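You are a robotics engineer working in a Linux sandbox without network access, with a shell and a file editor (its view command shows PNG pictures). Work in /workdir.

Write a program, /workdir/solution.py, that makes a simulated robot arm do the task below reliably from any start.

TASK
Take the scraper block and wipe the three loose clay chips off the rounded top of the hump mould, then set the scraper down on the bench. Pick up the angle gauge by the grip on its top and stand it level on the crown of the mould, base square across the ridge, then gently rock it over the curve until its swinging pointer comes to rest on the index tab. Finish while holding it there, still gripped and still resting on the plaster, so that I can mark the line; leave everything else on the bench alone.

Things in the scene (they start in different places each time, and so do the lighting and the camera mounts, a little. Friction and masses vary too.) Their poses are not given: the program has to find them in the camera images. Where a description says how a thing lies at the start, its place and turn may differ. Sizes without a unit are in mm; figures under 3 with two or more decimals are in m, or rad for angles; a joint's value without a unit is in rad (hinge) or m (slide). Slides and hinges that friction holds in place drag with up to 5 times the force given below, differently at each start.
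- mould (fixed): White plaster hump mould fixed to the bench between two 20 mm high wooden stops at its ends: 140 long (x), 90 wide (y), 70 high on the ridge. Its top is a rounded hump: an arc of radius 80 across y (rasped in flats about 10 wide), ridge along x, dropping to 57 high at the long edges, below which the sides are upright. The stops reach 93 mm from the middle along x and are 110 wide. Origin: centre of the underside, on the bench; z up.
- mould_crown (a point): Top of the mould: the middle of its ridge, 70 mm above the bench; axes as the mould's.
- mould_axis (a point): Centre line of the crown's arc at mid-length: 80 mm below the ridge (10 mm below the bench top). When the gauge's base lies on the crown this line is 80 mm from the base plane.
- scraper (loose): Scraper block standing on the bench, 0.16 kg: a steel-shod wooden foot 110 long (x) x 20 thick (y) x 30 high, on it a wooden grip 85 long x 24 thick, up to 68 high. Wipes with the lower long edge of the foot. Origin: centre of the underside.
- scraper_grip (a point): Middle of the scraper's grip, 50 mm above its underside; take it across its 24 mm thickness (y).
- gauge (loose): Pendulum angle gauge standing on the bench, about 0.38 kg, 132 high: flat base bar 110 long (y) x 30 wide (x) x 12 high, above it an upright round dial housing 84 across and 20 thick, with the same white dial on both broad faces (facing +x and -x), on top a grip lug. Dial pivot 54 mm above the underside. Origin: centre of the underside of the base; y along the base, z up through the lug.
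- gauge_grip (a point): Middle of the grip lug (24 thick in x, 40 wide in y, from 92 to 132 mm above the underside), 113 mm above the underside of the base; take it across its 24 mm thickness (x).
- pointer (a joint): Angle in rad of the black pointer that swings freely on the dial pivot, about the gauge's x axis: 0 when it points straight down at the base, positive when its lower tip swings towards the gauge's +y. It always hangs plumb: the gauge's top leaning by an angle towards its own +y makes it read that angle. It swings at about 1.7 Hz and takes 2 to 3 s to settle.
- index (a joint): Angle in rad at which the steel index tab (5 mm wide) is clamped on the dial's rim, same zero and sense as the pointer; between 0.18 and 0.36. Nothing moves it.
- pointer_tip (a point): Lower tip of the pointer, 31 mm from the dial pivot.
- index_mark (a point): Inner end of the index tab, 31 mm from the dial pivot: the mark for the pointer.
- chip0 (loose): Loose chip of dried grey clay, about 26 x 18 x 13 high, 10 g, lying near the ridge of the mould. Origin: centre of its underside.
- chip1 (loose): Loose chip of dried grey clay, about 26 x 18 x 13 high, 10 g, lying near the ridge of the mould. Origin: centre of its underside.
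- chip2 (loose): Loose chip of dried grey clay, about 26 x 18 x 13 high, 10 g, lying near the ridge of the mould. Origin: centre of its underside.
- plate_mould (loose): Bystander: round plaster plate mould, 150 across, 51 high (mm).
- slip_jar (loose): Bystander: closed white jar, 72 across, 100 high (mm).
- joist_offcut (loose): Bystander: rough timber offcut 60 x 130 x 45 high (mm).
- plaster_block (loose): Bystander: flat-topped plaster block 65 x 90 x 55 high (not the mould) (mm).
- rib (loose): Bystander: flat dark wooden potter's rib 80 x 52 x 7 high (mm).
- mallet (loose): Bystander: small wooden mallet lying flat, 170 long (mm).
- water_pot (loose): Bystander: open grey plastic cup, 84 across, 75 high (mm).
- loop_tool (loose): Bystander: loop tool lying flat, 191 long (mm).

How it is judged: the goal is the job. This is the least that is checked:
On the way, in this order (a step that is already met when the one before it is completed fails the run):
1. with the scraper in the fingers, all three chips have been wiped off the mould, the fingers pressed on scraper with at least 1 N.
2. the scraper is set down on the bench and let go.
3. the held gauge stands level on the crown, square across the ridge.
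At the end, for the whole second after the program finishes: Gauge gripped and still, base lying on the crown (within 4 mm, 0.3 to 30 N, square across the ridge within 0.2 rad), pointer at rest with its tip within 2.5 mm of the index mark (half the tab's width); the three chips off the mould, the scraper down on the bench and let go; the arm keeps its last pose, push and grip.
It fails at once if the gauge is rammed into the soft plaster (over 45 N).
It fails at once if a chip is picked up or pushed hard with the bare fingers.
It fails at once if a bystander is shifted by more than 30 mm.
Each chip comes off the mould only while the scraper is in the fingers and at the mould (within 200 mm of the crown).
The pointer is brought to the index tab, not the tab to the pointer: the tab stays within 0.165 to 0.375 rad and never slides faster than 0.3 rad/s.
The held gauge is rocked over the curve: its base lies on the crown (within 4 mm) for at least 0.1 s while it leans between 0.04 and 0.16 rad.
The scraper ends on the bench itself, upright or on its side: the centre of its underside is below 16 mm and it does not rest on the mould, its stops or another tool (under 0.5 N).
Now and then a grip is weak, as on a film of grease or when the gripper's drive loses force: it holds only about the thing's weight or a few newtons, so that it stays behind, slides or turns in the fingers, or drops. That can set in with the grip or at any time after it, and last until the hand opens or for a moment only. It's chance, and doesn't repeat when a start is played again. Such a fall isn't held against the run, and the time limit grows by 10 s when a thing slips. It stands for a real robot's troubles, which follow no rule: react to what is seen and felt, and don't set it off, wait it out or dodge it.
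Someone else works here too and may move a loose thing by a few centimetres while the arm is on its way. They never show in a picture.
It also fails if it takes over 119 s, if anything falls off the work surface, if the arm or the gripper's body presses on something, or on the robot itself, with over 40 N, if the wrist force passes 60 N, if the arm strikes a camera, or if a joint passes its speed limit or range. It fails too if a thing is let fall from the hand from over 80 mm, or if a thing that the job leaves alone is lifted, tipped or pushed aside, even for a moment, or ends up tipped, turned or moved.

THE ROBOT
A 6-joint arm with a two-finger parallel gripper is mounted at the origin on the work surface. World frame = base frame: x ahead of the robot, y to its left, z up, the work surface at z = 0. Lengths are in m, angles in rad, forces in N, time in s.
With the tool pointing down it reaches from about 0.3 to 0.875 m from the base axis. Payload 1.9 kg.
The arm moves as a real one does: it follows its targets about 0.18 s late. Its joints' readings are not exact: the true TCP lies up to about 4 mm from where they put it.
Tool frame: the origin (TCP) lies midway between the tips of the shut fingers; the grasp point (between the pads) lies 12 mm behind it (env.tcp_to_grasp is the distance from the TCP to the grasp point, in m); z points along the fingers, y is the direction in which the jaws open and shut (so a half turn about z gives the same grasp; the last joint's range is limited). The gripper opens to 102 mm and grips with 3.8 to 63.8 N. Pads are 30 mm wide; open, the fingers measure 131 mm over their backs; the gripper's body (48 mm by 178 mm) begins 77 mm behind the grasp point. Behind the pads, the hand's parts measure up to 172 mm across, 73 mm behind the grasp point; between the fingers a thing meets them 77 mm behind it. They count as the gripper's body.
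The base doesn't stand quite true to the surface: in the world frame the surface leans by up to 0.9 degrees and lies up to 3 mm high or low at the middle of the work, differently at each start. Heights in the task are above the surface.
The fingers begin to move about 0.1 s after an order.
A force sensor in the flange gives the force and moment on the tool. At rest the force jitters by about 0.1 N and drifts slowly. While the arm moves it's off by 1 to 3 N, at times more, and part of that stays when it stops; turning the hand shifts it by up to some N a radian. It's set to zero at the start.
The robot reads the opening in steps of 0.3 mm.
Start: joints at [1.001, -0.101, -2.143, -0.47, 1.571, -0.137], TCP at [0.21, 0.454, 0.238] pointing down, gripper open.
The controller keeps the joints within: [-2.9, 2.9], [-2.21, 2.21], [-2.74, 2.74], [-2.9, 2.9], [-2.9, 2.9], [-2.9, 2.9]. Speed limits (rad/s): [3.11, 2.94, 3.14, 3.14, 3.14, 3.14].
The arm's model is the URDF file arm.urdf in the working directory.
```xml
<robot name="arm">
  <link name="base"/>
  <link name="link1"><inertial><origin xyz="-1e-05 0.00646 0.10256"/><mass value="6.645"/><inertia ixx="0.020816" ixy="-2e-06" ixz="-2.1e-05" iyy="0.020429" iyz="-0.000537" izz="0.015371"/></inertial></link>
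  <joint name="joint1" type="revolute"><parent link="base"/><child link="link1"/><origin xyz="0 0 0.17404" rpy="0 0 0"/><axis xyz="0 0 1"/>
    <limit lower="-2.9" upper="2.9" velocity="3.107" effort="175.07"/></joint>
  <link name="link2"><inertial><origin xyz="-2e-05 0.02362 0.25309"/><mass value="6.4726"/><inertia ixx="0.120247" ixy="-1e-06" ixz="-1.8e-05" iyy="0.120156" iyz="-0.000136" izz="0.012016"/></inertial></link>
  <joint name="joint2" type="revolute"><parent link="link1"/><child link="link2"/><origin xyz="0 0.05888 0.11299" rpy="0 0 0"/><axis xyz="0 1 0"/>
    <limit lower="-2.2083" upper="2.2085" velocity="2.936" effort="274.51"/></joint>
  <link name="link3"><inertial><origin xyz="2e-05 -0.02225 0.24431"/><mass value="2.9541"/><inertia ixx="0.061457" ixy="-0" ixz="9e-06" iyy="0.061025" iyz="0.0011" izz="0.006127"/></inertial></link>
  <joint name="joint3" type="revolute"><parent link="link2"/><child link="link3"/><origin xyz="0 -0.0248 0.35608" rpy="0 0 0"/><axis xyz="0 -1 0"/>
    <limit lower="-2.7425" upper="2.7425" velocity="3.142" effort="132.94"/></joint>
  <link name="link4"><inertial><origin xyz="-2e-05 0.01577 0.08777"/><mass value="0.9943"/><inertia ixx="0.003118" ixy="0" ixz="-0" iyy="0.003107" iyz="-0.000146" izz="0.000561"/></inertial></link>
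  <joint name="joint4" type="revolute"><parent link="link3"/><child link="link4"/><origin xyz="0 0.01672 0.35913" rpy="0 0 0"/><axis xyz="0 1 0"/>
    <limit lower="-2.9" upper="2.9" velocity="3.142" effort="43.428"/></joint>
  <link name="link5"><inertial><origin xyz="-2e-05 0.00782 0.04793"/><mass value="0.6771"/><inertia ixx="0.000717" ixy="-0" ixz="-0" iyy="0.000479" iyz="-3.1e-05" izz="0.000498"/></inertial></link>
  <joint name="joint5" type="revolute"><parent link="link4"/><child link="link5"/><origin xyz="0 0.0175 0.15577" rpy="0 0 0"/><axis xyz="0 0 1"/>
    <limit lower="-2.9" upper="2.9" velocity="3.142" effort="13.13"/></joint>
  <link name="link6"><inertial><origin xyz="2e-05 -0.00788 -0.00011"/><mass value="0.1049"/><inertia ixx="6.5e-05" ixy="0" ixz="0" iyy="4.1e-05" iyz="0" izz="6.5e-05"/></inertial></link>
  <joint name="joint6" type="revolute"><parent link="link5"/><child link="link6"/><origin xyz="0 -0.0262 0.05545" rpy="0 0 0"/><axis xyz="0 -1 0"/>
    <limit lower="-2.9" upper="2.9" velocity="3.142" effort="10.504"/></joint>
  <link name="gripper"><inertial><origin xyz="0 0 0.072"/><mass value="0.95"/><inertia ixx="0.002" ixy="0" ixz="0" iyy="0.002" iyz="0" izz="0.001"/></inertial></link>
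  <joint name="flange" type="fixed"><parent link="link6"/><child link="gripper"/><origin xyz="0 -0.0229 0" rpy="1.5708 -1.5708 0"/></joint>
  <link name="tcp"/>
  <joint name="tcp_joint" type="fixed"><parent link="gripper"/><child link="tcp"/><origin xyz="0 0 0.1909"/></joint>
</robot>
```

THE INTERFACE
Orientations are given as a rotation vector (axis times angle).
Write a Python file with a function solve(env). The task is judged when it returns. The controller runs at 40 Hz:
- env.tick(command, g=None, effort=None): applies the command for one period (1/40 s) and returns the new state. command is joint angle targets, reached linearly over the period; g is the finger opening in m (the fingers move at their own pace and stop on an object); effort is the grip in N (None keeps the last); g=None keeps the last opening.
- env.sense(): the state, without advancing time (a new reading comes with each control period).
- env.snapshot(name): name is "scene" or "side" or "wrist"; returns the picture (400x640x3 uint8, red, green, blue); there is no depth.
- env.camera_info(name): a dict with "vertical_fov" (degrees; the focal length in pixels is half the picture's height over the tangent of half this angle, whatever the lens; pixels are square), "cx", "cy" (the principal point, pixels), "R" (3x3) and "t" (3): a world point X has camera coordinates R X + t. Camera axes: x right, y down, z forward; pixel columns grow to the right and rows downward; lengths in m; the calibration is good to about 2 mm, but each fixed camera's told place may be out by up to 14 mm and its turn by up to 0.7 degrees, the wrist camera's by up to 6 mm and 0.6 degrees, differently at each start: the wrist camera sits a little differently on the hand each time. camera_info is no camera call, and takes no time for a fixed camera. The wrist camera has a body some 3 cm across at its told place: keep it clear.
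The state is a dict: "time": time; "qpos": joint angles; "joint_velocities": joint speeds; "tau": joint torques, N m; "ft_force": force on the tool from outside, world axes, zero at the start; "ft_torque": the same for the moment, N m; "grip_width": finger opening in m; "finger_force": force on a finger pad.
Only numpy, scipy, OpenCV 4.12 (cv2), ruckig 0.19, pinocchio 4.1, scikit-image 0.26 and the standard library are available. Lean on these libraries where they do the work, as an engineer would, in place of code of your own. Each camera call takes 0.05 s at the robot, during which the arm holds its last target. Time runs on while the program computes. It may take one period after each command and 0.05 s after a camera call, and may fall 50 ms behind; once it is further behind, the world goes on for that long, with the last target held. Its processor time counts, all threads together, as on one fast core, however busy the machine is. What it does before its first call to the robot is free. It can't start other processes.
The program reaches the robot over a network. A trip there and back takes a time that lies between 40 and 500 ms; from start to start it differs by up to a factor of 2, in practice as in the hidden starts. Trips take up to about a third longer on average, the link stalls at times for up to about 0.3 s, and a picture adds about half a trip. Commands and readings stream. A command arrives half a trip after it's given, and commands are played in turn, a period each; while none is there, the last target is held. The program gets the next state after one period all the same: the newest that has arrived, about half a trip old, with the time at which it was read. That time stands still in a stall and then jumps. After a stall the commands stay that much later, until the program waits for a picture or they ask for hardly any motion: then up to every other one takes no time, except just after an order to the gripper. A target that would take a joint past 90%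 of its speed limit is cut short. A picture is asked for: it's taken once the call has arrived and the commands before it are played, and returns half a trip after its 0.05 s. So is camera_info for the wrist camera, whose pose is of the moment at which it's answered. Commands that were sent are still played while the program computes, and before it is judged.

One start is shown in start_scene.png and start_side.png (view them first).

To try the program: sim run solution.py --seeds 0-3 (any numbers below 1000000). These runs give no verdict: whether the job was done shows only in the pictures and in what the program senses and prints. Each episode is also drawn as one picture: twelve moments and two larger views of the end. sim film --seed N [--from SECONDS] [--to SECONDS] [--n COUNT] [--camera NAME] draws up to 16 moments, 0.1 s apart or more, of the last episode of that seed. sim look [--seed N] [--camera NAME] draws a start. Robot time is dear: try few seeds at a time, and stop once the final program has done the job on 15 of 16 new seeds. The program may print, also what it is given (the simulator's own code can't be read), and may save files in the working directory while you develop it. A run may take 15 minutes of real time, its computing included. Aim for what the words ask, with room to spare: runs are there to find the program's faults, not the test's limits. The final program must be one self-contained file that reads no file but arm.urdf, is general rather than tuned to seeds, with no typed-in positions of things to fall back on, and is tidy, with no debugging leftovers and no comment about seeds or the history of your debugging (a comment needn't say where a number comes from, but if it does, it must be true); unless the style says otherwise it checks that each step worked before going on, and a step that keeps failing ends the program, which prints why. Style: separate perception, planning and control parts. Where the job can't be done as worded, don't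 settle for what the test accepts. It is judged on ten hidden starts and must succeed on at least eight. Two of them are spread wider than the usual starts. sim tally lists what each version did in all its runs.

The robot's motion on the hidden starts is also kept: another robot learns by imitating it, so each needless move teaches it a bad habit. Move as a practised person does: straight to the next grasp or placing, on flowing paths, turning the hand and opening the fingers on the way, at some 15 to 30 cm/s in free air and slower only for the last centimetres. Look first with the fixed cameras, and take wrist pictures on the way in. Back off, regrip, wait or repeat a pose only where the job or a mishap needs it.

```bash
cd /workdir; ls -la; sim --help; nproc; python -V
```

View /workdir/start_scene.png

View /workdir/start_side.png

```text
total 728
drwxr-xr-x  3 agent agent   4096 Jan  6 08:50 .
drwxr-xr-x 23 root  root    4096 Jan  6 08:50 ..
-rw-r--r--  1 agent agent   3054 Jan  1  1970 arm.urdf
drwxr-xr-x  2 agent agent   4096 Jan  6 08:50 pics
-rw-r--r--  1 agent agent 358692 Jan  1  1970 start_scene.png
-rw-r--r--  1 agent agent 366653 Jan  1  1970 start_side.png
usage: sim [-h] {run,look,film,tally} ...

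positional arguments:
  {run,look,film,tally}

options:
  -h, --help            show this help message and exit
4
Python 3.13.15
```

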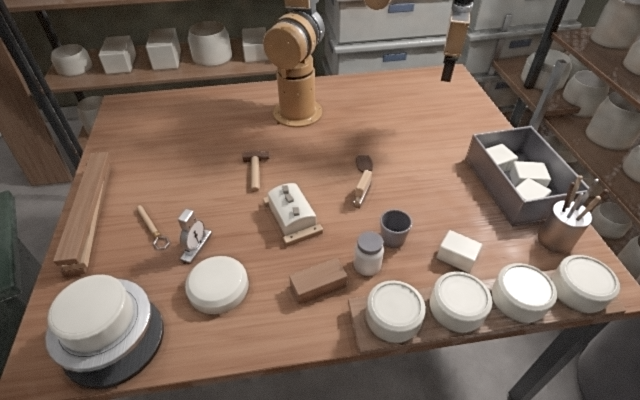

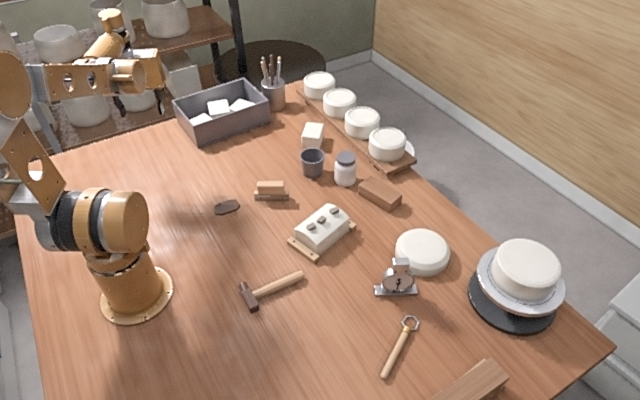

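```bash
cd /workdir; for c in run look film tally; do sim $c --help; done; ls pics; cat arm.urdf | head -5; sim tally; python -c "import matplotlib" ; pip list 2>/dev/null
```

```text
usage: sim run [-h] [--seeds SEEDS] [--film] program

positional arguments:
  program

options:
  -h, --help     show this help message and exit
  --seeds SEEDS
  --film
usage: sim look [-h] [--seed SEED] [--camera CAMERA]

options:
  -h, --help       show this help message and exit
  --seed SEED
  --camera CAMERA
usage: sim film [-h] [--seed SEED] [--from START] [--to STOP] [--n N]
                [--camera CAMERA]

options:
  -h, --help       show this help message and exit
  --seed SEED
  --from START
  --to STOP
  --n N
  --camera CAMERA
usage: sim tally [-h] [program]

positional arguments:
  program

options:
  -h, --help  show this help message and exit
<robot name="arm">
  <link name="base"/>
  <link name="link1"><inertial><origin xyz="-1e-05 0.00646 0.10256"/><mass value="6.645"/><inertia ixx="0.020816" ixy="-2e-06" ixz="-2.1e-05" iyy="0.020429" iyz="-0.000537" izz="0.015371"/></inertial></link>
  <joint name="joint1" type="revolute"><parent link="base"/><child link="link1"/><origin xyz="0 0 0.17404" rpy="0 0 0"/><axis xyz="0 0 1"/>
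    <limit lower="-2.9" upper="2.9" velocity="3.107" effort="175.07"/></joint>
no runs yet
Traceback (most recent call last):
  File "<string>", line 1, in <module>
    import matplotlib
ModuleNotFoundError: No module named 'matplotlib'
```

```bash
cd /workdir; for s in 0 1 2 3 4 5; do sim look --seed $s; done; sim look --seed 0 --camera wrist; ls pics
```

```text
picture: /workdir/pics/look_1.png
picture: /workdir/pics/look_2.png
picture: /workdir/pics/look_3.png
picture: /workdir/pics/look_4.png
picture: /workdir/pics/look_5.png
picture: /workdir/pics/look_6.png
picture: /workdir/pics/look_7.png
look_1.png
look_2.png
look_3.png
look_4.png
look_5.png
look_6.png
look_7.png
```

```bash
cd /workdir; python -c "
import cv2,numpy as np
im=[cv2.imread(f'pics/look_{i}.png') for i in range(1,8)]
print([i.shape for i in im])
"
```

View /workdir/pics/look_2.png

View /workdir/pics/look_7.png

```text
[(400, 640, 3), (400, 640, 3), (400, 640, 3), (400, 640, 3), (400, 640, 3), (400, 640, 3), (400, 640, 3)]
```

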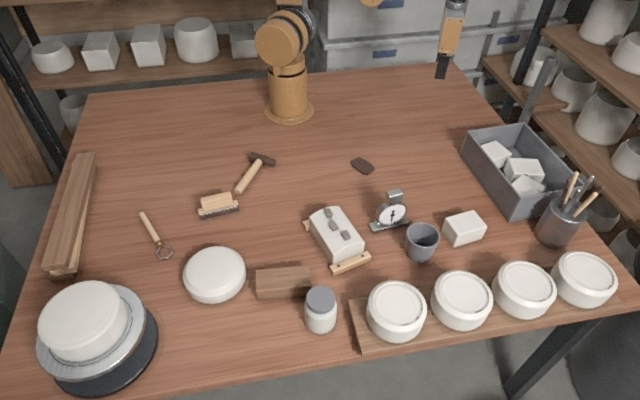

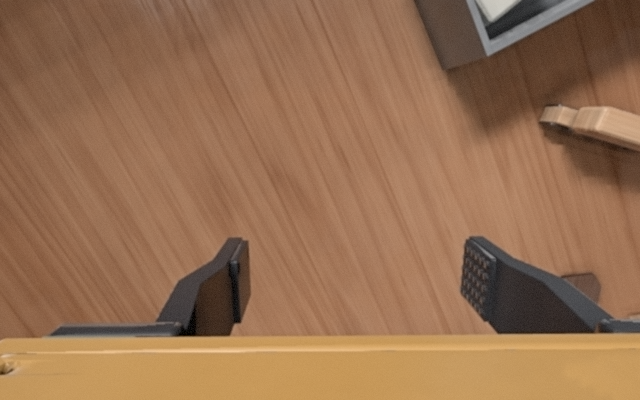

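```bash
cd /workdir; mkdir -p d; cat > probe.py <<'E'
import numpy as np, cv2, pickle, time, os
def solve(env):
    s=env.sense(); print(s, env.tcp_to_grasp, [a for a in dir(env) if not a.startswith('_')])
    out={}
    for n in ['scene','side','wrist']:
        t=env.sense()['time']
        out[n]=(env.snapshot(n),env.camera_info(n)); print(n,out[n][1],env.sense()['time']-t)
    out['s']=s
    pickle.dump(out,open(f'/workdir/d/probe_{time.time():.3f}.pkl','wb'))
    for i in range(10):
        s=env.tick(s['qpos'] if i==0 else q); q=s['qpos'] if i==0 else q
        print(round(s['time'],3),end=' ')
E
sim run probe.py --seeds 0-1; ls d pics
python -c "
import cv2,numpy as np
im=[cv2.imread(f'pics/look_{i}.png') for i in range(3,7)]
cv2.imwrite('m.png',np.vstack([np.hstack(im[:2]),np.hstack(im[2:])]))"
```

View /workdir/m.png

```text
seed 0: ran (3.31 s)
  peaks (forces smoothed over 0.04 s; joint_speed as a share of its limit): {'wrist_N': 0.02, 'joint_speed': 0.0}
  printed:
    {'time': 0.0, 'qpos': array([ 1.00099723, -0.10089539, -2.14340495, -0.46979702,  1.57080116,
           -0.13700855]), 'joint_velocities': array([ 0.00090028, -0.00049007, -0.00160605, -0.00084174, -0.00177829,
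           -0.00011749]), 'tau': array([-1.65165341e-02, -1.59471923e+01,  1.91874675e+01, -4.49250003e+00,
           -5.25317894e-03,  4.35127924e-03]), 'ft_force': array([0., 0., 0.]), 'ft_torque': array([-4.82734898e-05, -6.79223424e-04,  4.10869313e-04]), 'finger_force': 0.0, 'grip_width': 0.10202599999999999} 0.0115 ['IKError', 'camera_info', 'sense', 'snapshot', 'tcp_to_grasp', 'tick']
    scene {'vertical_fov': 51.07080921380458, 'cx': 316.31035987331416, 'cy': 202.71733478336776, 'R': array([[ 0.15023982,  0.98849065,  0.01772655],
           [ 0.73296266, -0.09933388, -0.67297735],
           [-0.66347097,  0.1141009 , -0.73945064]]), 't': array([-0.07651042, -0.34336057,  1.57093765])} 0.3083
    side {'vertical_fov': 47.66533717288453, 'cx': 323.79090512255016, 'cy': 203.1677515691182, 'R': array([[ 0.85012669, -0.52654969, -0.00548059],
           [-0.36383465, -0.57983184, -0.72898518],
           [ 0.3806691 ,  0.62172378, -0.68450754]]), 't': array([-0.49132662,  0.25330938,  1.19390403])} 0.4084
    wrist {'vertical_fov': 56.283666148967214, 'cx': 315.2832098791112, 'cy': 205.7433028955864, 'R': array([[ 9.07874176e-01, -4.19242625e-01, -3.20502427e-04],
           [-4.07335410e-01, -8.82269370e-01,  2.35963179e-01],
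           [-9.92085920e-02, -2.14094325e-01, -9.71761944e-01]]), 't': array([0.01723952, 0.45520991, 0.53129936])} 0.7415999999999999
    1.483 1.508 1.533 1.558 1.608 1.633 1.667 1.692 1.717 1.742 
seed 1: ran (2.92 s)
  peaks (forces smoothed over 0.04 s; joint_speed as a share of its limit): {'wrist_N': 0.02, 'joint_speed': 0.0}
  printed:
    {'time': 0.0, 'qpos': array([ 1.0010067 , -0.10128405, -2.14341571, -0.46979796,  1.57080419,
           -0.13699806]), 'joint_velocities': array([-0.00043909,  0.00021997, -0.00121851, -0.00019634,  0.00184489,
            0.0012892 ]), 'tau': array([-2.09505221e-01, -1.85174569e+01,  1.93199981e+01, -4.51051247e+00,
            1.20360591e-03,  1.02037930e-02]), 'ft_force': array([0., 0., 0.]), 'ft_torque': array([0.00787259, 0.00524809, 0.00296648]), 'finger_force': 0.0, 'grip_width': 0.10202599999999999} 0.0115 ['IKError', 'camera_info', 'sense', 'snapshot', 'tcp_to_grasp', 'tick']
    scene {'vertical_fov': 51.07080921380458, 'cx': 316.31035987331416, 'cy': 202.71733478336776, 'R': array([[ 0.18235368,  0.98320226,  0.00777495],
           [ 0.70883436, -0.12597864, -0.69403402],
           [-0.68139634,  0.13207081, -0.71990022]]), 't': array([-0.1021386 , -0.34874281,  1.55054394])} 0.25
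    side {'vertical_fov': 47.66533717288453, 'cx': 323.79090512255016, 'cy': 203.1677515691182, 'R': array([[ 0.8343531 , -0.55032092, -0.03165097],
           [-0.40638122, -0.57529701, -0.70985045],
           [ 0.37243684,  0.60512828, -0.70364093]]), 't': array([-0.48148236,  0.27712853,  1.19951876])} 0.3167
    wrist {'vertical_fov': 56.283666148967214, 'cx': 315.2832098791112, 'cy': 205.7433028955864, 'R': array([[ 9.07876476e-01, -4.19237678e-01, -2.69791414e-04],
           [-4.07379186e-01, -8.82348034e-01,  2.35593177e-01],
           [-9.90075864e-02, -2.13779596e-01, -9.71851728e-01]]), 't': array([0.01722311, 0.45531348, 0.53132505])} 0.5666
    1.158 1.192 1.217 1.225 1.25 1.3 1.325 1.35 1.367 1.383 
seed 0 drawn, picture: /workdir/pics/film_2_0.png
seed 1 drawn, picture: /workdir/pics/film_2_1.png
2 run
d:
probe_1799226203.512.pkl
probe_1799226203.835.pkl

pics:
film_2_0.png
film_2_1.png
look_1.png
look_2.png
look_3.png
look_4.png
look_5.png
look_6.png
look_7.png
```

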